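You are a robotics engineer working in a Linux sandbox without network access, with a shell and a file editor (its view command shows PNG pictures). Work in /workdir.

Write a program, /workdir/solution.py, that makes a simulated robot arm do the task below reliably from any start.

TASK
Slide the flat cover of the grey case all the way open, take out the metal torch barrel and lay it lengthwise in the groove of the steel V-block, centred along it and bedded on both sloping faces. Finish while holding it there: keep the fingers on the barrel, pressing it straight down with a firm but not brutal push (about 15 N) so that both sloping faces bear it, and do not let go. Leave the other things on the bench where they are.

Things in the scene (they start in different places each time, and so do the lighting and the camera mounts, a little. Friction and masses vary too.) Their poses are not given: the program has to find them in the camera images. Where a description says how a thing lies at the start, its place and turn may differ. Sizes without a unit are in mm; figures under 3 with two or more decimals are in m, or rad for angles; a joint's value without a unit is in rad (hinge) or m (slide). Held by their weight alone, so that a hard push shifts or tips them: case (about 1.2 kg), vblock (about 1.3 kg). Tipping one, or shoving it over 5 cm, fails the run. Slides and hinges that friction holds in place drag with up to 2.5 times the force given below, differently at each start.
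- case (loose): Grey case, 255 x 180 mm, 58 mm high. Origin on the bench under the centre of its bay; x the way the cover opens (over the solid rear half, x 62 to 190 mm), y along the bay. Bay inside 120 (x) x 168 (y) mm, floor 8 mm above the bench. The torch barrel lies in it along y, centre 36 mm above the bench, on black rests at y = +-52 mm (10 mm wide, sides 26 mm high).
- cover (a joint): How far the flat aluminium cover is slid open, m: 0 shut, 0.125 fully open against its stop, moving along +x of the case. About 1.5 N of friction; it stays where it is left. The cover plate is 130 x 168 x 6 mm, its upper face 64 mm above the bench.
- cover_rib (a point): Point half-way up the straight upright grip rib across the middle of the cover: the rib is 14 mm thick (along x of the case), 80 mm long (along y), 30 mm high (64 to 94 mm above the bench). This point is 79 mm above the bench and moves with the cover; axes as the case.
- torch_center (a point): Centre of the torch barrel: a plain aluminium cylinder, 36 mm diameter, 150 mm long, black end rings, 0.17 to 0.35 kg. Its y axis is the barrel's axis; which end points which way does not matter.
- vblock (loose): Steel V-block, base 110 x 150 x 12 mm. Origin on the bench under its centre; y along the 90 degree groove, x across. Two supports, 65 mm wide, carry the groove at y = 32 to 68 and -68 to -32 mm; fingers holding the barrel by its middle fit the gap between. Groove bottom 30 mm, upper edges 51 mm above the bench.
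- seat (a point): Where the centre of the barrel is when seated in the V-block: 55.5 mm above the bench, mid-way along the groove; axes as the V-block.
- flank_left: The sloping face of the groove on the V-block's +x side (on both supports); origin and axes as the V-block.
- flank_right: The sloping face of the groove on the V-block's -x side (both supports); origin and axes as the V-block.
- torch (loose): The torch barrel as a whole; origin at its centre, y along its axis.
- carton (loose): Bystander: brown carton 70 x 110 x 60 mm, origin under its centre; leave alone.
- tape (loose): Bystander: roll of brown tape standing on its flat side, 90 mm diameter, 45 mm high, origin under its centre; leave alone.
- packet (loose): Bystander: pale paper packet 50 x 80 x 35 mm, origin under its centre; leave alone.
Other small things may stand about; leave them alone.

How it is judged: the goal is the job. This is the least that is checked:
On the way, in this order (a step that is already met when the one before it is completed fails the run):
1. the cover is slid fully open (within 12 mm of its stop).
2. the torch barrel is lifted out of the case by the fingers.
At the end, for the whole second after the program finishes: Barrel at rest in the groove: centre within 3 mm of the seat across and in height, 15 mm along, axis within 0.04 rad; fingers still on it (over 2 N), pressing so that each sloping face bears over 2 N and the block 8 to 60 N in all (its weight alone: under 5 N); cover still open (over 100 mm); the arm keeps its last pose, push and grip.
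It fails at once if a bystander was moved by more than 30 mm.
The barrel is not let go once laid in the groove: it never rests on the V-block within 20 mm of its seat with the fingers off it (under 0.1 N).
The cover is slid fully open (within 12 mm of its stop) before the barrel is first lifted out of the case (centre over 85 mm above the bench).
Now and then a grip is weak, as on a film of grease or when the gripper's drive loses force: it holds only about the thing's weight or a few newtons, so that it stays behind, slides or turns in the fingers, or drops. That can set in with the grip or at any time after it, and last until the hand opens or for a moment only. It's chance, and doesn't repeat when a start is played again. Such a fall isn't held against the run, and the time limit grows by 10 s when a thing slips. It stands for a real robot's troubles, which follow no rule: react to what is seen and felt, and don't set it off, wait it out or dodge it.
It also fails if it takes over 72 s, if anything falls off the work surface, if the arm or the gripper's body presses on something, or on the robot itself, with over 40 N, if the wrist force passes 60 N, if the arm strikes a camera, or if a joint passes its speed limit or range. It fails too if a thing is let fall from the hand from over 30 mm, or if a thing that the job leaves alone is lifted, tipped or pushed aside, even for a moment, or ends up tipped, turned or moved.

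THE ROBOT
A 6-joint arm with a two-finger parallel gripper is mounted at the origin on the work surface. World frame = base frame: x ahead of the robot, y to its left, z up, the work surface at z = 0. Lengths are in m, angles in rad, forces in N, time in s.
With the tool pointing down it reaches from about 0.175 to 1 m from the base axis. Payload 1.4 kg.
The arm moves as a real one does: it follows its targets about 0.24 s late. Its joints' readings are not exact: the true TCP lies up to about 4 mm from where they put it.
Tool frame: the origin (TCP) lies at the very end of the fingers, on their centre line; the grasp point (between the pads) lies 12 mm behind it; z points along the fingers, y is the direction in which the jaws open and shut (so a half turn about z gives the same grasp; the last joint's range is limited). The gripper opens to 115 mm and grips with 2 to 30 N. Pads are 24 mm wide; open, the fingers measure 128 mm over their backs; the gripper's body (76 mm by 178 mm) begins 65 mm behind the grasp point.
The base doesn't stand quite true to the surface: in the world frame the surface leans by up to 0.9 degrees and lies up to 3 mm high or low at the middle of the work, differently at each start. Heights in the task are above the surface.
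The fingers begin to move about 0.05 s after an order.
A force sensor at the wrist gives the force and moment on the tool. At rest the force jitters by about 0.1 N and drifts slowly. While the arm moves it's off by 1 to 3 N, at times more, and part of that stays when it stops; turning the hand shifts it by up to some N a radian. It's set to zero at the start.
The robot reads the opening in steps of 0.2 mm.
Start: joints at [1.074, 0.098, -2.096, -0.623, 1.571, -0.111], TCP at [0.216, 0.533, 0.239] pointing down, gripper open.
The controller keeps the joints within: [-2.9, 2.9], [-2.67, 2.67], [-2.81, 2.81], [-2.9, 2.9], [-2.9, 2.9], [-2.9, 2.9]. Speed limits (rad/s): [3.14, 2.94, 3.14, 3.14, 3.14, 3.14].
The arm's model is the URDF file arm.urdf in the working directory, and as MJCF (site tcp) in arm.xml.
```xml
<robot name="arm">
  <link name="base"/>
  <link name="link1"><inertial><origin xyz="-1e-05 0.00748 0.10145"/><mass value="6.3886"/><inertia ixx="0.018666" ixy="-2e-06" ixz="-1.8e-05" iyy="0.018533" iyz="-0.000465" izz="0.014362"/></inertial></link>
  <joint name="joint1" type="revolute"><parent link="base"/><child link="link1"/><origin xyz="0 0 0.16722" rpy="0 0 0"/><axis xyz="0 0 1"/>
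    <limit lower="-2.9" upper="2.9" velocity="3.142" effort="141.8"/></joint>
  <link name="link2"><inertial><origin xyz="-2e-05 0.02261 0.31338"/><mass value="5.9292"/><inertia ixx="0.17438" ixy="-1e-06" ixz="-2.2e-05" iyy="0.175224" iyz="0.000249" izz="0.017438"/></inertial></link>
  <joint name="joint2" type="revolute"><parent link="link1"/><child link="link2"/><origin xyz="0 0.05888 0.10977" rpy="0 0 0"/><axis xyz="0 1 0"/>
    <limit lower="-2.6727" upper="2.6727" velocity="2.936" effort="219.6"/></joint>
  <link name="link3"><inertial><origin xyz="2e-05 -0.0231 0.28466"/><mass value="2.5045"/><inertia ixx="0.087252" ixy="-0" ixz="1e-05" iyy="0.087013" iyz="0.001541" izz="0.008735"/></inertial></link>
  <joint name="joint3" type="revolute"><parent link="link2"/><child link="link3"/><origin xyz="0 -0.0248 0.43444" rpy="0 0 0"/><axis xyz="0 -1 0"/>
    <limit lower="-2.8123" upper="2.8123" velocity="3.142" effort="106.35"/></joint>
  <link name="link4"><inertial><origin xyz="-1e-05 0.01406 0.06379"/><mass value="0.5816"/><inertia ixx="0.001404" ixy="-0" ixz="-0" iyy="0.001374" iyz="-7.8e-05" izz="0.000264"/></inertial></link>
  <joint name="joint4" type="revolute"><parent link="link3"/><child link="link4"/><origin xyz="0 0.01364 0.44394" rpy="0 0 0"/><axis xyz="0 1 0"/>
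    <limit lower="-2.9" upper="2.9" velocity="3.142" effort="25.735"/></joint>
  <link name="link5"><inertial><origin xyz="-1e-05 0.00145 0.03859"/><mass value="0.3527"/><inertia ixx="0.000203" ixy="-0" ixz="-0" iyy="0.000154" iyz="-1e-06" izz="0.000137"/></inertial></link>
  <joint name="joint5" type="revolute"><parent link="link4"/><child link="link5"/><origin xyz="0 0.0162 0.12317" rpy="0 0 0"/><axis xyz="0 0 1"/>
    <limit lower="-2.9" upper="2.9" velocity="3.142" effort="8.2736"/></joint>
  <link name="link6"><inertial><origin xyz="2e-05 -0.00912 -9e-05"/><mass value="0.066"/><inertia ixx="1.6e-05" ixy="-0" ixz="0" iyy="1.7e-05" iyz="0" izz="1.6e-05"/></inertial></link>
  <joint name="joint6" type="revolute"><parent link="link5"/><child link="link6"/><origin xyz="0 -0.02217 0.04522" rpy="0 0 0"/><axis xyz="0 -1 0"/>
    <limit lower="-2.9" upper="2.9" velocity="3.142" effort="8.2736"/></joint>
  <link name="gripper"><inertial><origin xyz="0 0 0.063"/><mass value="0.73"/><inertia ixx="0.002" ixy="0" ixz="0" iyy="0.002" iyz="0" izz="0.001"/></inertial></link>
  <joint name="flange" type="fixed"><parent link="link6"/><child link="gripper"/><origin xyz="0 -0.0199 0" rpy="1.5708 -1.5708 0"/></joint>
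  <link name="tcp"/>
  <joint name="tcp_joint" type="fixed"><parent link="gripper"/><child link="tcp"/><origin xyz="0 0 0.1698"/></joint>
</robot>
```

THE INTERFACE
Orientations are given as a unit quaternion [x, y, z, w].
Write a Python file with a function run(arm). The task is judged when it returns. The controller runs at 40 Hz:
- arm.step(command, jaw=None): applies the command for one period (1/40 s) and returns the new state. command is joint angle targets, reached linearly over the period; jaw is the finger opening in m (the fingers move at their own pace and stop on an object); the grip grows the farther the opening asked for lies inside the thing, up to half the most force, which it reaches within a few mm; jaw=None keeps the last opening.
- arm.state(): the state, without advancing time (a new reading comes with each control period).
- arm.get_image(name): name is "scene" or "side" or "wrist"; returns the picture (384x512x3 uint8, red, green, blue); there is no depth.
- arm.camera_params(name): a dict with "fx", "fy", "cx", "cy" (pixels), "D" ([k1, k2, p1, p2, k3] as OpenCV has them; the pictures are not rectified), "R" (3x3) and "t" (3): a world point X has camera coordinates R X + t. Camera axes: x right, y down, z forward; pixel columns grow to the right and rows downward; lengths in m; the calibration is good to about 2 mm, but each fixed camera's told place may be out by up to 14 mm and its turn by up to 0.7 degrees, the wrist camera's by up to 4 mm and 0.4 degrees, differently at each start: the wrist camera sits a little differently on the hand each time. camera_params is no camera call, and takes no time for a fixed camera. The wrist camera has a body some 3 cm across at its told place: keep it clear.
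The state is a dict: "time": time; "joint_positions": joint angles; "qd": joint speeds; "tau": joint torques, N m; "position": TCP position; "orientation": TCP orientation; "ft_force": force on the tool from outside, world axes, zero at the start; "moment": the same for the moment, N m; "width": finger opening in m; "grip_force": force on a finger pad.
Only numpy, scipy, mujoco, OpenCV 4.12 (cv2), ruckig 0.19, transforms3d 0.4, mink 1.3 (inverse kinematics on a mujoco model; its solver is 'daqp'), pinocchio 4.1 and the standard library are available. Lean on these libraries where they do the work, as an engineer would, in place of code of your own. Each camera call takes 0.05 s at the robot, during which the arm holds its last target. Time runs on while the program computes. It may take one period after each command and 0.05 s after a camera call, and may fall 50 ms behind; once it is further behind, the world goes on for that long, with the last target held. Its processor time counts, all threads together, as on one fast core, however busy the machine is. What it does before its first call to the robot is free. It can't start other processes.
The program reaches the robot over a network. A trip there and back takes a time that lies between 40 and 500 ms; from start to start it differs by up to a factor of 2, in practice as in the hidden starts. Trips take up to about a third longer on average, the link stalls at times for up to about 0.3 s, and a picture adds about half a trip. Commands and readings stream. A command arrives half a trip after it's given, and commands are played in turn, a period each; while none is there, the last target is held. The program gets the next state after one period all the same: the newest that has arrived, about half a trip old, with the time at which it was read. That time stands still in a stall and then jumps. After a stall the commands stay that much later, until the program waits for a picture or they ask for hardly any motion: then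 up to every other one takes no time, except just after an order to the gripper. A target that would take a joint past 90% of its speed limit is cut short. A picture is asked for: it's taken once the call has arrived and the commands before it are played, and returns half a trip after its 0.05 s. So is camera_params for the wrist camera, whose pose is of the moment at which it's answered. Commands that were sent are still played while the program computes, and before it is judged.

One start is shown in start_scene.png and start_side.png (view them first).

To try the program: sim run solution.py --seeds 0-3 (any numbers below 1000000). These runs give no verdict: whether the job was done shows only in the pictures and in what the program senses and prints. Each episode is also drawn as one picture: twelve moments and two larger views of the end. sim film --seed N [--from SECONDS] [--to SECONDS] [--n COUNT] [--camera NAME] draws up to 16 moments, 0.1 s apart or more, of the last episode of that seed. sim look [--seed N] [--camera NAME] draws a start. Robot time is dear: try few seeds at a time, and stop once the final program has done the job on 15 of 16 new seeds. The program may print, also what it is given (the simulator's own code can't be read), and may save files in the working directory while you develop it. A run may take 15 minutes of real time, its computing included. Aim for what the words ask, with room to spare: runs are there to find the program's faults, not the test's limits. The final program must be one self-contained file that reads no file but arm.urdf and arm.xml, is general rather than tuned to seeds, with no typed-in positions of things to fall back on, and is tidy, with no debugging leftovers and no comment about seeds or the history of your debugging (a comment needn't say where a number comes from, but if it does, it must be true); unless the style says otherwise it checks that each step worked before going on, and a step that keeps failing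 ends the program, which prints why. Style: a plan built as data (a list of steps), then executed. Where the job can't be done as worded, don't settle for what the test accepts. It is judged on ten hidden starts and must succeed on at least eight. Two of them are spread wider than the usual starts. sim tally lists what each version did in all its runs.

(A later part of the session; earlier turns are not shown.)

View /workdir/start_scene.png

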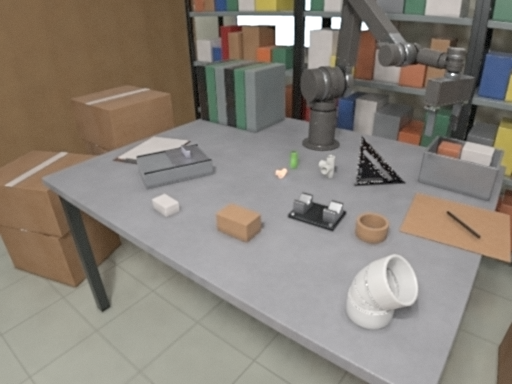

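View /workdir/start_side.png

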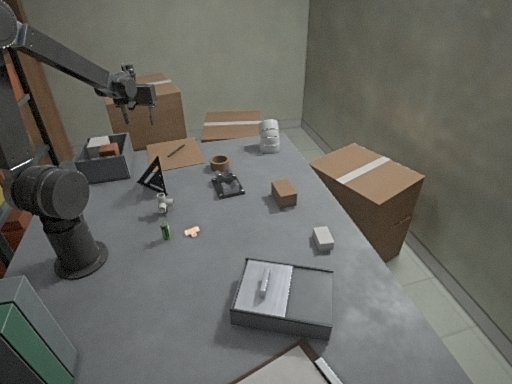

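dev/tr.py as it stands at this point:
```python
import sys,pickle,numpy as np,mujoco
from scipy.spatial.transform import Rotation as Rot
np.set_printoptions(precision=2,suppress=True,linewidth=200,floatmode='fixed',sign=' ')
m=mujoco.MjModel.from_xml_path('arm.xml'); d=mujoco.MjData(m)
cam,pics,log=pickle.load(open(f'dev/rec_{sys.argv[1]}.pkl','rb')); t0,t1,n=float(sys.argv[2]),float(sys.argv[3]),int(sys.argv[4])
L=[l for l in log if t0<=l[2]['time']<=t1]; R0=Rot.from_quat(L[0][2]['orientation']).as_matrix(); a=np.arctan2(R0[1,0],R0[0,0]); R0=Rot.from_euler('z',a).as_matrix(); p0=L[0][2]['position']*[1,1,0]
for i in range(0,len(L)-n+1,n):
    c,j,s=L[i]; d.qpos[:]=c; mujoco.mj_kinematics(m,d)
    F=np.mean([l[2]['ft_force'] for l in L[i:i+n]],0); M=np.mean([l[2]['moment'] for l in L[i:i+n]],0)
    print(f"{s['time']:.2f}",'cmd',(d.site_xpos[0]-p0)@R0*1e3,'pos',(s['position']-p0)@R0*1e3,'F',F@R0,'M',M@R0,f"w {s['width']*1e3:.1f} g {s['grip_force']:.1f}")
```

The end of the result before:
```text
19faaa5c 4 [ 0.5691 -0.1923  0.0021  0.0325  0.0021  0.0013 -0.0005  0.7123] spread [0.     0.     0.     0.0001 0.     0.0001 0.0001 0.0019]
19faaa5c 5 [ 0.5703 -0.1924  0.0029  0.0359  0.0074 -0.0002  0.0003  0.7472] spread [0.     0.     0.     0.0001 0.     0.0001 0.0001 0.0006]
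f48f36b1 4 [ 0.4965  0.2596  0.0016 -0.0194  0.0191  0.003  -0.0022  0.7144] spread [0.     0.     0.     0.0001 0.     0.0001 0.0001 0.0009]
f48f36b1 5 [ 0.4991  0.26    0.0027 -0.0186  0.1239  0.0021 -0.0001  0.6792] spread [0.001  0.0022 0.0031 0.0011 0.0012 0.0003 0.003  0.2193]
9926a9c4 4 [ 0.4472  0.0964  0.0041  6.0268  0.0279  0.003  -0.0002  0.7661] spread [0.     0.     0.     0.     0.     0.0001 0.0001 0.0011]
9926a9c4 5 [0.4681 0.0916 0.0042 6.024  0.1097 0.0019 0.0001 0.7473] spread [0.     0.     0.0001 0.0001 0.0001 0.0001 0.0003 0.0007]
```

```bash
cd /workdir; cat dev/vision.py dev/motion.py dev/job.py dev/dbg.py dev/extra.py dev/rec.py > dev/x.py; sim run dev/x.py --seeds 1-2
```

```text
seed 1: ran (49.03 s, 0.96 s of it while the program computed)
  peaks (forces smoothed over 0.04 s; joint_speed as a share of its limit): {'wrist_N': 18.3, 'joint_speed': 0.6}
  printed:
    survey [ 0.5676 -0.1879 -0.0053  0.0411  0.    ] lean[-0.0015  0.0023] m[0. 0. 0. 0. 0. 0.] s=0.67 [0.4955 0.3184 0.0053 3.0545 0.    ] lean[0.0008 0.0003] m[0. 0. 0. 0. 0. 0.] s=0.54
    block [0.4966 0.3153 0.0025 3.0567 0.    ] lean[0.0019 0.0014] m[ 0.0028  0.0029 -0.      0.0019  0.0014  0.0003] s=0.70
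    case [ 0.5691 -0.1924  0.0021  0.0327  0.0021] lean[-0.0002  0.0014] m[ 0.0028  0.0029 -0.      0.0019  0.0014  0.0003] s=0.71
    touch [ 0.0002 -0.0001  0.0003] 16.75
    slid [ 0.   0.1  0.4  0.2  0.3  0.2  0.1  0.1  0.7  0.2  0.3  0.5 -0.3  0.1  0.4] 0.0032 [-3.6514  1.5302 10.7417 -0.0445] 20.175
    case [ 0.5725 -0.193   0.0022  0.0324  0.1249] lean[-0.0003  0.0033] m[ 0.0028  0.0029 -0.      0.0019  0.0014  0.0003] s=0.67
    barrel [ 0.5723 -0.1919  0.037   0.03   -0.0019] lean[-0.0004  0.0033] m[ 0.0028  0.0029 -0.      0.0019  0.0014  0.0003] s=0.68 [-0.0002  0.0011  0.0347]
    grip [-0.1258  0.2487 -0.317   0.0079] 0.0357 15.0091 25.675
    proof [-4.1042  1.8399  9.9567 -0.008 ] -0.0153 26.175
    held [0.0014 0.0002 0.0129] [0.0072 0.0223] 0.7517 [0.4964 0.3149 0.0031 3.0607 0.    ] lean[0.0021 0.0012] m[ 0.0028  0.0029 -0.      0.0019  0.0014  0.0003] s=0.57 29.9667
    laid [ 0.0005  0.0002 -0.0013] [ 0.3905 -0.22    2.0401 -0.1006] 33.0667
    pressed [-0.0011  0.0018 -0.0017] [-0.3312 -0.3859 16.7701 -0.0034] 15.0 38.9417
    0.03 0.035685 15.0 [ 3.914   1.4436  6.9738 -0.0008]
    0.033 0.035685 15.0 [4.1349 0.3923 6.3924 0.0054]
    0.034 0.035685 15.0 [4.2416 0.8156 7.6504 0.0101]
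    0.035 0.035685 15.0 [4.2684 0.9655 7.8056 0.0081]
    0.0353 0.035685 15.0 [4.2623 0.92   7.7988 0.0084]
    0.0356 0.035868 8.21 [4.5948 1.085  7.7522 0.0095]
    0.0358 0.035868 3.6 [4.7023 1.1478 8.091  0.0203]
    0.036 0.036051 1.56 [3.3702 0.3654 4.1808 0.0114]
    0.0362 0.036234 1.16 [2.4741 0.3428 4.3599 0.0048]
    0.0365 0.0366 0.95 [2.0695 0.5035 4.373  0.0127]
    0.036 0.036051 1.51 [3.5006 0.0859 3.8585 0.0042]
    0.0357 0.035868 5.81 [ 3.0001 -0.1181  4.3687 -0.0009]
    0.035 0.035685 15.0 [ 2.8838 -0.1213  4.5179 -0.0016]
    REC 19faaa5c
seed 2: ran (46.73 s, 1.06 s of it while the program computed)
  peaks (forces smoothed over 0.04 s; joint_speed as a share of its limit): {'wrist_N': 23.45, 'joint_speed': 0.61}
  printed:
    survey [ 0.5112  0.2573 -0.0052 -0.03    0.    ] lean[0.0027 0.0028] m[0. 0. 0. 0. 0. 0.] s=0.64 [ 0.4456 -0.1815 -0.0083  2.6967  0.    ] lean[-0.0001  0.0001] m[0. 0. 0. 0. 0. 0.] s=0.70
    block [ 0.4507 -0.1803 -0.0047  2.698   0.    ] lean[-0.0005 -0.0002] m[ 0.004  -0.0005  0.      0.0025 -0.0003 -0.0001] s=0.81
    case [ 0.4964  0.2596  0.0016 -0.0195  0.019 ] lean[0.0051 0.0004] m[ 0.004  -0.0005  0.      0.0025 -0.0003 -0.0001] s=0.71
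    touch [0.    0.    0.001] 15.725
    slid [0.  3.6 3.6 3.6 4.  4.  3.5 3.7 3.7 3.9 4.  3.3 3.2] 0.0019 [-6.4053 -0.9693 13.5508  0.0389] 18.8
    case [ 0.4989  0.2603  0.0023 -0.0189  0.124 ] lean[ 0.0068 -0.    ] m[ 0.004  -0.0005  0.      0.0025 -0.0003 -0.0001] s=0.70
    barrel [ 0.4984  0.2565  0.0386 -0.0193 -0.0007] lean[ 0.0068 -0.    ] m[ 0.004  -0.0005  0.      0.0025 -0.0003 -0.0001] s=0.88 [-0.0005 -0.0039  0.0362]
    grip [-2.2281 -0.2948  0.6285  0.0124] 0.0357 15.0005 24.3667
    proof [-3.2825 -1.4443  9.1934  0.0086] -0.0151 24.8333
    held [0.0012 0.0008 0.0111] [-0.0002 -0.002 ] 0.8652 [ 0.4503 -0.181  -0.0018  2.7006  0.    ] lean[ 0.0001 -0.0003] m[ 0.004  -0.0005  0.      0.0025 -0.0003 -0.0001] s=0.58 28.475
    laid [ 0.0002 -0.0001 -0.0003] [-1.0285  1.3087  3.817  -0.082 ] 31.7083
    FAULT the push does not settle 41.7083
    REC f48f36b1
seed 1 drawn, picture: /workdir/pics/film_7_1.png
seed 2 drawn, picture: /workdir/pics/film_7_2.png
2 run
```

```bash
cd /workdir; python dev/tr.py f48f36b1 31 42 8; echo; python dev/tr.py 19faaa5c 32.5 42 8; echo;  python dev/tr.py 19faaa5c 15.5 21 6
```

```text
31.01 cmd [  0.03   0.31  42.55] pos [  0.00   0.00  45.15] F [ 0.26 -0.20 -3.18] M [ 0.01 -0.01  0.00] w 35.7 g 15.0
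31.21 cmd [  0.03   0.31  41.15] pos [  0.00   0.03  44.48] F [ 0.21 -0.11 -3.22] M [ 0.01 -0.01  0.00] w 35.7 g 15.0
31.40 cmd [  0.03   0.31  39.75] pos [  0.01   0.18  43.25] F [ 0.01 -0.22 -3.30] M [ 0.01 -0.01  0.00] w 35.7 g 15.0
31.61 cmd [  0.03   0.31  38.35] pos [  0.02   0.26  41.85] F [-0.15 -2.15  1.47] M [-0.35  0.00 -0.03] w 35.7 g 15.0
31.81 cmd [  0.01   0.21  37.46] pos [  0.07   1.07  41.34] F [-0.30 -5.65 11.66] M [-1.02 -0.01 -0.01] w 35.7 g 15.0
32.01 cmd [-0.03 -0.10 37.35] pos [  0.17   2.49  41.28] F [-0.24 -7.11 18.72] M [-1.29 -0.00 -0.01] w 35.7 g 15.0
32.21 cmd [-0.07 -0.50 37.50] pos [  0.25   3.75  41.23] F [-0.23 -7.58 22.07] M [-1.41 -0.01 -0.01] w 35.7 g 15.0
32.41 cmd [-0.10 -0.93 37.79] pos [  0.27   3.99  41.23] F [-0.08 -7.14 20.88] M [-1.31 -0.02 -0.01] w 35.7 g 15.0
32.61 cmd [-0.12 -1.19 37.95] pos [  0.27   3.97  41.26] F [ 0.16 -3.51 17.64] M [-0.64 -0.06 -0.01] w 35.7 g 15.0
32.81 cmd [-0.13 -1.38 38.09] pos [  0.27   3.96  41.27] F [ 0.27 -1.38 15.84] M [-0.24 -0.07 -0.00] w 35.7 g 15.0
33.01 cmd [-0.14 -1.45 38.15] pos [  0.27   3.95  41.30] F [  0.40   1.23  12.16] M [ 0.25 -0.09  0.01] w 35.7 g 15.0
33.21 cmd [-0.14 -1.40 38.11] pos [  0.27   3.94  41.32] F [  0.44   2.01  10.92] M [ 0.40 -0.10  0.01] w 35.7 g 15.0
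33.41 cmd [-0.14 -1.26 37.98] pos [  0.27   3.94  41.32] F [  0.38   2.06  10.93] M [ 0.40 -0.10  0.01] w 35.7 g 15.0
33.61 cmd [-0.13 -1.11 37.86] pos [  0.26   3.94  41.32] F [  0.43   2.04  10.99] M [ 0.41 -0.10  0.02] w 35.7 g 15.0
33.81 cmd [-0.13 -0.96 37.73] pos [  0.26   3.94  41.32] F [  0.44   2.07  10.96] M [ 0.41 -0.10  0.02] w 35.7 g 15.0
34.01 cmd [-0.13 -0.82 37.60] pos [  0.26   3.94  41.32] F [  0.39   2.05  10.90] M [ 0.40 -0.10  0.01] w 35.7 g 15.0
34.21 cmd [-0.13 -0.67 37.47] pos [  0.27   3.94  41.32] F [  0.34   0.74  12.74] M [ 0.16 -0.09  0.01] w 35.7 g 15.0
34.41 cmd [-0.13 -0.59 37.41] pos [  0.27   3.96  41.29] F [ 0.19 -1.37 15.75] M [-0.24 -0.07  0.01] w 35.7 g 15.0
34.61 cmd [-0.13 -0.60 37.42] pos [  0.27   3.97  41.27] F [ 0.20 -2.47 17.09] M [-0.43 -0.06  0.01] w 35.7 g 15.0
34.81 cmd [-0.14 -0.73 37.52] pos [  0.27   3.97  41.27] F [ 0.20 -2.51 17.15] M [-0.44 -0.06  0.01] w 35.7 g 15.0
35.01 cmd [-0.15 -0.85 37.63] pos [  0.27   3.97  41.27] F [ 0.19 -2.53 17.12] M [-0.44 -0.06  0.01] w 35.7 g 15.0
35.21 cmd [-0.16 -0.98 37.74] pos [  0.27   3.97  41.27] F [ 0.19 -2.46 17.16] M [-0.43 -0.06  0.01] w 35.7 g 15.0
35.41 cmd [-0.17 -1.11 37.85] pos [  0.27   3.97  41.27] F [ 0.21 -2.51 17.16] M [-0.43 -0.06  0.01] w 35.7 g 15.0
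35.61 cmd [-0.18 -1.23 37.95] pos [  0.27   3.97  41.27] F [ 0.22 -2.49 17.18] M [-0.43 -0.06  0.01] w 35.7 g 15.0
35.81 cmd [-0.19 -1.36 38.06] pos [  0.27   3.97  41.27] F [ 0.26 -0.97 14.77] M [-0.17 -0.07  0.01] w 35.7 g 15.0
36.00 cmd [-0.20 -1.41 38.10] pos [  0.26   3.95  41.30] F [  0.30   0.88  11.92] M [ 0.17 -0.08  0.01] w 35.7 g 15.0
36.21 cmd [-0.20 -1.36 38.04] pos [  0.26   3.95  41.31] F [  0.34   1.31  11.26] M [ 0.26 -0.09  0.01] w 35.7 g 15.0
36.41 cmd [-0.20 -1.25 37.92] pos [  0.27   3.95  41.31] F [  0.37   1.34  11.29] M [ 0.26 -0.09  0.01] w 35.7 g 15.0
36.61 cmd [-0.20 -1.15 37.81] pos [  0.26   3.95  41.31] F [  0.37   1.32  11.27] M [ 0.26 -0.09  0.01] w 35.7 g 15.0
36.81 cmd [-0.20 -1.05 37.69] pos [  0.26   3.95  41.31] F [  0.39   1.32  11.30] M [ 0.26 -0.09  0.01] w 35.7 g 15.0
37.01 cmd [-0.20 -0.94 37.58] pos [  0.26   3.95  41.31] F [  0.36   1.33  11.29] M [ 0.26 -0.09  0.01] w 35.7 g 15.0
37.21 cmd [-0.20 -0.84 37.46] pos [  0.27   3.95  41.31] F [  0.30   1.18  11.59] M [ 0.24 -0.09  0.01] w 35.7 g 15.0
37.41 cmd [-0.20 -0.74 37.36] pos [  0.27   3.95  41.30] F [ 0.28 -0.43 14.67] M [-0.06 -0.08  0.01] w 35.7 g 15.0
37.59 cmd [-0.20 -0.73 37.35] pos [  0.27   3.97  41.28] F [ 0.28 -1.25 15.90] M [-0.22 -0.07  0.01] w 35.7 g 15.0
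37.80 cmd [-0.20 -0.73 37.35] pos [  0.27   3.97  41.27] F [ 0.19 -2.02 16.99] M [-0.36 -0.07  0.01] w 35.7 g 15.0
38.01 cmd [-0.21 -0.82 37.45] pos [  0.27   3.97  41.27] F [ 0.21 -2.10 17.02] M [-0.37 -0.07  0.01] w 35.7 g 15.0
38.21 cmd [-0.22 -0.93 37.55] pos [  0.27   3.97  41.27] F [ 0.23 -2.05 17.00] M [-0.37 -0.07  0.01] w 35.7 g 15.0
38.41 cmd [-0.23 -1.03 37.65] pos [  0.27   3.97  41.27] F [ 0.21 -2.08 17.02] M [-0.37 -0.07  0.01] w 35.7 g 15.0
38.61 cmd [-0.24 -1.13 37.76] pos [  0.27   3.97  41.27] F [ 0.21 -2.10 17.02] M [-0.37 -0.07  0.01] w 35.7 g 15.0
38.81 cmd [-0.25 -1.23 37.86] pos [  0.27   3.97  41.27] F [ 0.18 -2.08 17.02] M [-0.37 -0.07  0.01] w 35.7 g 15.0
39.01 cmd [-0.26 -1.33 37.97] pos [  0.27   3.97  41.27] F [ 0.17 -1.89 16.50] M [-0.34 -0.07  0.01] w 35.7 g 15.0
39.21 cmd [-0.27 -1.42 38.05] pos [  0.27   3.96  41.29] F [ 0.33 -0.04 13.34] M [ 0.00 -0.08  0.01] w 35.7 g 15.0
39.41 cmd [-0.28 -1.43 38.06] pos [  0.27   3.95  41.31] F [  0.39   1.05  11.86] M [ 0.20 -0.09  0.01] w 35.7 g 15.0
39.61 cmd [-0.27 -1.35 37.97] pos [  0.26   3.95  41.31] F [  0.41   1.15  11.69] M [ 0.23 -0.09  0.01] w 35.7 g 15.0
39.80 cmd [-0.27 -1.26 37.88] pos [  0.27   3.95  41.31] F [  0.43   1.15  11.69] M [ 0.23 -0.09  0.01] w 35.7 g 15.0
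40.01 cmd [-0.27 -1.17 37.78] pos [  0.27   3.95  41.31] F [  0.46   1.15  11.67] M [ 0.23 -0.09  0.01] w 35.7 g 15.0
40.21 cmd [-0.26 -1.08 37.68] pos [  0.26   3.95  41.31] F [  0.45   1.17  11.69] M [ 0.22 -0.09  0.01] w 35.7 g 15.0
40.38 cmd [-0.26 -0.98 37.58] pos [  0.26   3.95  41.31] F [  0.46   1.17  11.70] M [ 0.22 -0.09  0.01] w 35.7 g 15.0
40.60 cmd [-0.25 -0.91 37.50] pos [  0.26   3.95  41.31] F [  0.41   1.21  11.69] M [ 0.23 -0.09  0.01] w 35.7 g 15.0
40.81 cmd [-0.25 -0.82 37.40] pos [  0.27   3.95  41.31] F [  0.39   0.71  12.84] M [ 0.13 -0.08  0.01] w 35.7 g 15.0
41.01 cmd [-0.25 -0.74 37.34] pos [  0.26   3.96  41.29] F [ 0.68 -1.13 15.70] M [-0.20 -0.13  0.01] w 35.7 g 15.0
41.21 cmd [-0.25 -0.75 37.35] pos [  0.26   3.97  41.28] F [ 0.72 -1.89 16.74] M [-0.35 -0.14  0.01] w 35.7 g 15.0
41.41 cmd [-0.22 -0.84 37.44] pos [  0.26   3.97  41.27] F [ 0.70 -1.89 16.75] M [-0.35 -0.14  0.00] w 35.7 g 15.0
41.61 cmd [-0.21 -0.93 37.54] pos [  0.26   3.97  41.28] F [ 0.68 -1.95 16.77] M [-0.35 -0.14  0.00] w 35.7 g 15.0
41.80 cmd [-0.20 -0.98 37.58] pos [  0.26   3.97  41.27] F [ 0.74 -1.96 16.75] M [-0.35 -0.15 -0.00] w 35.7 g 15.0

32.52 cmd [-0.12  0.21 46.59] pos [  0.00   0.00  48.53] F [-0.59 -0.72 -2.68] M [-0.01 -0.02 -0.01] w 35.7 g 15.0
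32.72 cmd [-0.12  0.21 45.19] pos [ 0.02 -0.04 47.11] F [-0.61 -0.65 -2.38] M [ 0.00 -0.02 -0.02] w 35.7 g 15.0
32.92 cmd [-0.12  0.21 43.79] pos [-0.15  0.29 45.97] F [-0.39 -0.26 -1.06] M [ 0.08 -0.00 -0.08] w 35.7 g 15.0
33.12 cmd [-0.11  0.22 42.59] pos [-0.46  0.84 45.09] F [ 1.33 -4.01  7.76] M [-0.59 -0.32 -0.10] w 35.7 g 15.0
33.32 cmd [-0.01  0.03 42.30] pos [-0.82  1.41 44.91] F [ 2.24 -5.14 11.90] M [-0.83 -0.49 -0.03] w 35.7 g 15.0
33.52 cmd [ 0.16 -0.24 42.18] pos [-1.08  1.84 44.89] F [ 2.25 -5.37 12.71] M [-0.88 -0.51 -0.03] w 35.7 g 15.0
33.72 cmd [ 0.32 -0.52 42.09] pos [-1.15  1.94 44.89] F [ 2.17 -5.17 11.93] M [-0.86 -0.50 -0.01] w 35.7 g 15.0
33.92 cmd [ 0.48 -0.79 41.98] pos [-1.16  1.98 44.90] F [ 1.43 -3.86 10.44] M [-0.63 -0.35  0.00] w 35.7 g 15.0
34.12 cmd [ 0.60 -0.99 41.81] pos [-1.16  1.97 44.92] F [ 0.51 -2.56  9.39] M [-0.40 -0.20 -0.00] w 35.7 g 15.0
34.33 cmd [ 0.67 -1.11 41.61] pos [-1.16  1.97 44.92] F [ 0.36 -2.32  9.71] M [-0.36 -0.16 -0.00] w 35.7 g 15.0
34.52 cmd [ 0.72 -1.21 41.40] pos [-1.17  1.98 44.91] F [ 0.60 -2.79 11.06] M [-0.45 -0.22 -0.00] w 35.7 g 15.0
34.72 cmd [ 0.78 -1.33 41.25] pos [-1.18  1.99 44.90] F [ 0.90 -3.17 12.06] M [-0.53 -0.26  0.00] w 35.7 g 15.0
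34.92 cmd [ 0.87 -1.48 41.14] pos [-1.18  1.99 44.90] F [ 0.84 -3.12 12.45] M [-0.52 -0.25  0.00] w 35.7 g 15.0
35.12 cmd [ 0.95 -1.63 41.05] pos [-1.18  2.00 44.90] F [ 0.43 -2.65 12.28] M [-0.43 -0.19 -0.00] w 35.7 g 15.0
35.33 cmd [ 1.00 -1.76 40.95] pos [-1.18  2.00 44.90] F [ 0.14 -2.23 12.10] M [-0.35 -0.14 -0.00] w 35.7 g 15.0
35.52 cmd [ 1.04 -1.85 40.84] pos [-1.18  2.00 44.90] F [-0.01 -2.05 12.24] M [-0.32 -0.12 -0.00] w 35.7 g 15.0
35.72 cmd [ 1.07 -1.94 40.74] pos [-1.18  2.00 44.90] F [-0.01 -2.13 12.63] M [-0.33 -0.12 -0.00] w 35.7 g 15.0
35.92 cmd [ 1.10 -2.02 40.65] pos [-1.19  2.00 44.89] F [ 0.10 -2.11 13.04] M [-0.32 -0.15  0.00] w 35.7 g 15.0
36.12 cmd [ 1.14 -2.11 40.58] pos [-1.19  2.00 44.89] F [ 0.43 -1.89 13.20] M [-0.27 -0.20 -0.01] w 35.7 g 15.0
36.33 cmd [ 1.19 -2.19 40.51] pos [-1.19  2.01 44.89] F [ 0.36 -1.71 13.26] M [-0.24 -0.18 -0.00] w 35.7 g 15.0
36.52 cmd [ 1.25 -2.25 40.45] pos [-1.20  2.01 44.89] F [ 0.19 -1.49 13.20] M [-0.21 -0.16 -0.01] w 35.7 g 15.0
36.73 cmd [ 1.29 -2.30 40.38] pos [-1.20  2.01 44.89] F [ 0.10 -1.33 13.32] M [-0.19 -0.15 -0.00] w 35.7 g 15.0
36.92 cmd [ 1.32 -2.34 40.32] pos [-1.20  2.01 44.89] F [ 0.14 -1.34 13.61] M [-0.19 -0.15 -0.00] w 35.7 g 15.0
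37.12 cmd [ 1.36 -2.39 40.27] pos [-1.20  2.01 44.89] F [ 0.11 -1.32 13.77] M [-0.19 -0.15 -0.00] w 35.7 g 15.0
37.33 cmd [ 1.40 -2.43 40.22] pos [-1.20  2.01 44.89] F [ 0.07 -1.23 13.88] M [-0.18 -0.15  0.00] w 35.7 g 15.0
37.52 cmd [ 1.43 -2.46 40.18] pos [-1.20  2.01 44.89] F [ 0.03 -1.12 13.90] M [-0.17 -0.14 -0.00] w 35.7 g 15.0
37.73 cmd [ 1.47 -2.49 40.14] pos [-1.20  2.02 44.89] F [ 0.01 -1.08 13.97] M [-0.16 -0.13 -0.01] w 35.7 g 15.0
37.92 cmd [ 1.50 -2.52 40.11] pos [-1.20  2.02 44.89] F [-0.05 -1.04 14.07] M [-0.15 -0.12 -0.01] w 35.7 g 15.0
38.12 cmd [ 1.52 -2.54 40.07] pos [-1.20  2.02 44.88] F [-0.06 -1.06 14.15] M [-0.14 -0.12 -0.01] w 35.7 g 15.0
38.33 cmd [ 1.53 -2.55 40.07] pos [-1.21  2.02 44.89] F [-0.07 -0.91 14.18] M [-0.14 -0.12 -0.01] w 35.7 g 15.0
38.52 cmd [ 1.53 -2.55 40.07] pos [-1.21  2.02 44.89] F [-0.10 -0.90 14.19] M [-0.14 -0.11 -0.01] w 35.7 g 15.0
38.72 cmd [ 1.53 -2.55 40.07] pos [-1.21  2.02 44.89] F [-0.08 -0.93 14.20] M [-0.14 -0.11 -0.01] w 35.7 g 15.0
38.92 cmd [ 1.53 -2.55 40.07] pos [-1.20  2.02 44.88] F [-0.09 -0.92 14.25] M [-0.14 -0.12 -0.01] w 35.7 g 15.0
39.12 cmd [ 1.53 -2.55 40.07] pos [-1.20  2.02 44.88] F [-0.11 -0.97 14.24] M [-0.14 -0.12 -0.01] w 35.7 g 15.0
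39.32 cmd [ 1.53 -2.55 40.07] pos [-1.20  2.02 44.88] F [-0.09 -0.93 14.21] M [-0.14 -0.11 -0.01] w 35.7 g 15.0
39.52 cmd [ 1.53 -2.55 40.07] pos [-1.20  2.02 44.88] F [-0.11 -0.90 14.21] M [-0.14 -0.12 -0.01] w 35.7 g 15.0
39.72 cmd [ 1.53 -2.55 40.07] pos [-1.20  2.02 44.88] F [-0.15 -0.92 14.19] M [-0.14 -0.12 -0.01] w 35.7 g 15.0
39.85 cmd [ 1.53 -2.55 40.07] pos [-1.21  2.02 44.89] F [-0.09 -0.91 14.21] M [-0.14 -0.11 -0.01] w 35.7 g 15.0
40.12 cmd [ 1.53 -2.55 40.07] pos [-1.20  2.02 44.88] F [-0.08 -0.92 14.21] M [-0.14 -0.12 -0.01] w 35.7 g 15.0
40.33 cmd [ 1.53 -2.55 40.07] pos [-1.21  2.02 44.88] F [-0.11 -0.96 14.20] M [-0.14 -0.12 -0.02] w 35.7 g 15.0
40.52 cmd [ 1.53 -2.55 40.07] pos [-1.21  2.02 44.89] F [-0.13 -0.97 14.23] M [-0.14 -0.12 -0.01] w 35.7 g 15.0
40.72 cmd [ 1.53 -2.55 40.07] pos [-1.21  2.02 44.88] F [-0.13 -0.94 14.22] M [-0.13 -0.11 -0.01] w 35.7 g 15.0
40.92 cmd [ 1.53 -2.55 40.07] pos [-1.21  2.02 44.89] F [-0.08 -0.92 14.24] M [-0.14 -0.11 -0.01] w 35.7 g 15.0
41.27 cmd [ 1.55 -2.56 40.54] pos [-1.20  2.02 44.88] F [-0.10 -0.92 14.27] M [-0.14 -0.11 -0.01] w 35.7 g 15.0
41.48 cmd [ 1.58 -2.58 41.09] pos [-1.21  2.02 44.89] F [-0.31 -0.66 14.22] M [-0.08 -0.08 -0.01] w 35.7 g 15.0
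41.67 cmd [ 1.59 -2.58 41.63] pos [-1.20  2.02 44.89] F [-1.91  1.86 10.82] M [ 0.39  0.20 -0.01] w 35.7 g 15.0

15.50 cmd [-0.06 -0.14 71.12] pos [  0.00   0.00  71.61] F [-1.01 -2.92  2.46] M [-0.50  0.06 -0.02] w 16.7 g 0.0
15.65 cmd [-0.06 -0.14 71.12] pos [ 0.03 -0.28 71.35] F [-1.02 -3.50  3.06] M [-0.59  0.07 -0.02] w 15.2 g 1.6
15.80 cmd [-0.06 -0.14 70.43] pos [ 0.04 -0.28 71.28] F [-0.54 -2.54  1.89] M [-0.39 -0.03 -0.01] w 15.0 g 1.5
15.95 cmd [-0.06 -0.14 69.38] pos [ 0.00 -0.30 70.96] F [-0.42 -1.89  1.15] M [-0.23 -0.03 -0.02] w 15.0 g 0.6
16.10 cmd [-0.06 -0.14 68.33] pos [-0.03 -0.31 70.34] F [-0.52 -2.20  1.53] M [-0.29 -0.02 -0.02] w 15.0 g 0.7
16.26 cmd [-0.06 -0.14 67.28] pos [-0.02 -0.32 69.40] F [-0.70 -2.85  2.42] M [-0.45 -0.01 -0.02] w 15.0 g 0.9
16.40 cmd [-0.06 -0.14 66.23] pos [ 0.00 -0.31 68.52] F [-0.63 -3.74  3.16] M [-0.61 -0.01 -0.02] w 15.0 g 1.5
16.55 cmd [-0.06 -0.14 65.18] pos [ 0.02 -0.28 67.55] F [-0.74 -3.72  3.34] M [-0.61 -0.02 -0.02] w 15.0 g 1.6
16.70 cmd [-0.06 -0.14 64.13] pos [ 0.02 -0.28 66.47] F [-2.41 -3.78  7.29] M [-0.67  0.29 -0.04] w 15.0 g 1.6
16.85 cmd [-0.06 -0.14 63.78] pos [  0.06   0.68  66.41] F [-5.01 -3.64 11.60] M [-0.71  0.80 -0.06] w 15.0 g 4.9
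17.01 cmd [-0.06  0.07 63.76] pos [  0.10   1.62  66.39] F [-6.47 -3.63 14.28] M [-0.73  1.07 -0.08] w 15.0 g 6.9
17.16 cmd [-0.06  7.22 63.73] pos [  0.10   2.12  66.38] F [-6.48 -3.77 14.25] M [-0.76  1.07 -0.08] w 15.0 g 7.4
17.30 cmd [-0.06 16.23 63.71] pos [  0.10   4.18  66.37] F [-6.32 -3.94 13.56] M [-0.79  1.09 -0.08] w 15.0 g 7.4
17.45 cmd [-0.06 25.23 63.67] pos [  0.11  10.45  66.31] F [-6.84 -3.77 13.58] M [-0.79  1.13 -0.09] w 15.0 g 7.2
17.61 cmd [-0.06 34.24 63.63] pos [  0.11  19.13  66.21] F [-6.71 -4.00 13.34] M [-0.79  1.08 -0.08] w 15.0 g 7.2
17.76 cmd [-0.06 43.24 63.58] pos [  0.12  27.84  66.12] F [-6.40 -3.68 13.16] M [-0.78  1.02 -0.08] w 15.0 g 7.0
17.91 cmd [-0.06 52.24 63.53] pos [  0.12  36.71  66.03] F [-6.13 -3.89 12.46] M [-0.78  0.97 -0.08] w 15.0 g 6.9
18.06 cmd [-0.05 61.25 63.46] pos [  0.12  45.63  65.93] F [-5.80 -3.60 12.42] M [-0.78  0.92 -0.08] w 15.0 g 6.8
18.21 cmd [-0.05 70.25 63.38] pos [  0.13  54.58  65.83] F [-5.54 -3.69 12.05] M [-0.78  0.88 -0.07] w 15.0 g 6.6
18.35 cmd [-0.05 79.26 63.30] pos [  0.13  63.04  65.74] F [-5.18 -3.82 11.83] M [-0.78  0.85 -0.08] w 15.0 g 6.5
18.51 cmd [-0.05 88.26 63.21] pos [  0.14  72.50  65.64] F [-5.24 -4.12 11.56] M [-0.78  0.82 -0.07] w 15.0 g 6.5
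18.65 cmd [-0.05 97.27 63.11] pos [  0.15  80.98  65.55] F [-4.82 -3.85 11.38] M [-0.77  0.80 -0.07] w 15.0 g 6.4
18.80 cmd [ -0.05 106.27  63.01] pos [  0.15  89.96  65.45] F [-4.81 -3.83 11.36] M [-0.77  0.77 -0.07] w 15.0 g 6.3
18.95 cmd [ -0.05 115.27  62.90] pos [  0.16  98.94  65.36] F [-4.73 -3.96 10.81] M [-0.77  0.76 -0.07] w 15.0 g 6.3
19.10 cmd [ -0.05 118.80  62.78] pos [   0.17  107.93   65.26] F [-4.58 -3.91 10.58] M [-0.75  0.77 -0.07] w 15.0 g 6.2
19.26 cmd [ -0.05 119.78  62.66] pos [   0.18  116.15   65.18] F [-4.64 -3.19 10.91] M [-0.72  0.76 -0.07] w 15.0 g 6.2
19.40 cmd [ -0.05 120.98  62.54] pos [   0.18  119.61   65.13] F [-4.27 -3.45 11.05] M [-0.71  0.71 -0.06] w 15.0 g 6.3
19.55 cmd [ -0.05 122.18  62.43] pos [   0.18  121.47   65.11] F [-4.47 -3.80 11.22] M [-0.72  0.73 -0.06] w 15.0 g 6.3
19.71 cmd [ -0.05 123.38  62.32] pos [   0.19  123.03   65.10] F [-4.45 -4.80 12.30] M [-0.95  0.75 -0.07] w 15.0 g 6.4
19.86 cmd [ -0.05 124.58  62.23] pos [   0.51  124.08   65.06] F [-3.41 -6.66 13.33] M [-1.29  0.55 -0.07] w 15.0 g 7.6
20.00 cmd [ -0.05 124.78  62.23] pos [   0.99  125.05   65.04] F [-2.79 -7.09 13.56] M [-1.35  0.40 -0.07] w 15.0 g 8.0
20.16 cmd [ -0.05 124.78  62.23] pos [   1.33  126.00   65.04] F [-2.64 -7.08 13.77] M [-1.37  0.36 -0.07] w 15.0 g 8.1
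20.30 cmd [ -0.05 124.78  65.03] pos [   1.42  126.28   65.03] F [-2.36 -6.86 13.43] M [-1.33  0.32 -0.07] w 15.0 g 8.1
20.45 cmd [ -0.05 124.78  70.21] pos [   1.42  126.31   65.03] F [-0.18 -0.56  4.36] M [-0.08 -0.08 -0.03] w 15.0 g 7.5
20.60 cmd [ -0.05 124.78  73.48] pos [   0.84  125.06   65.31] F [-0.12 -0.13 -0.41] M [ 0.07 -0.05 -0.01] w 15.0 g 1.5
20.76 cmd [ -0.05 124.78  95.60] pos [   0.10  124.47   68.46] F [-0.32 -0.75 -0.43] M [-0.00 -0.02 -0.01] w 28.4 g 0.0
```

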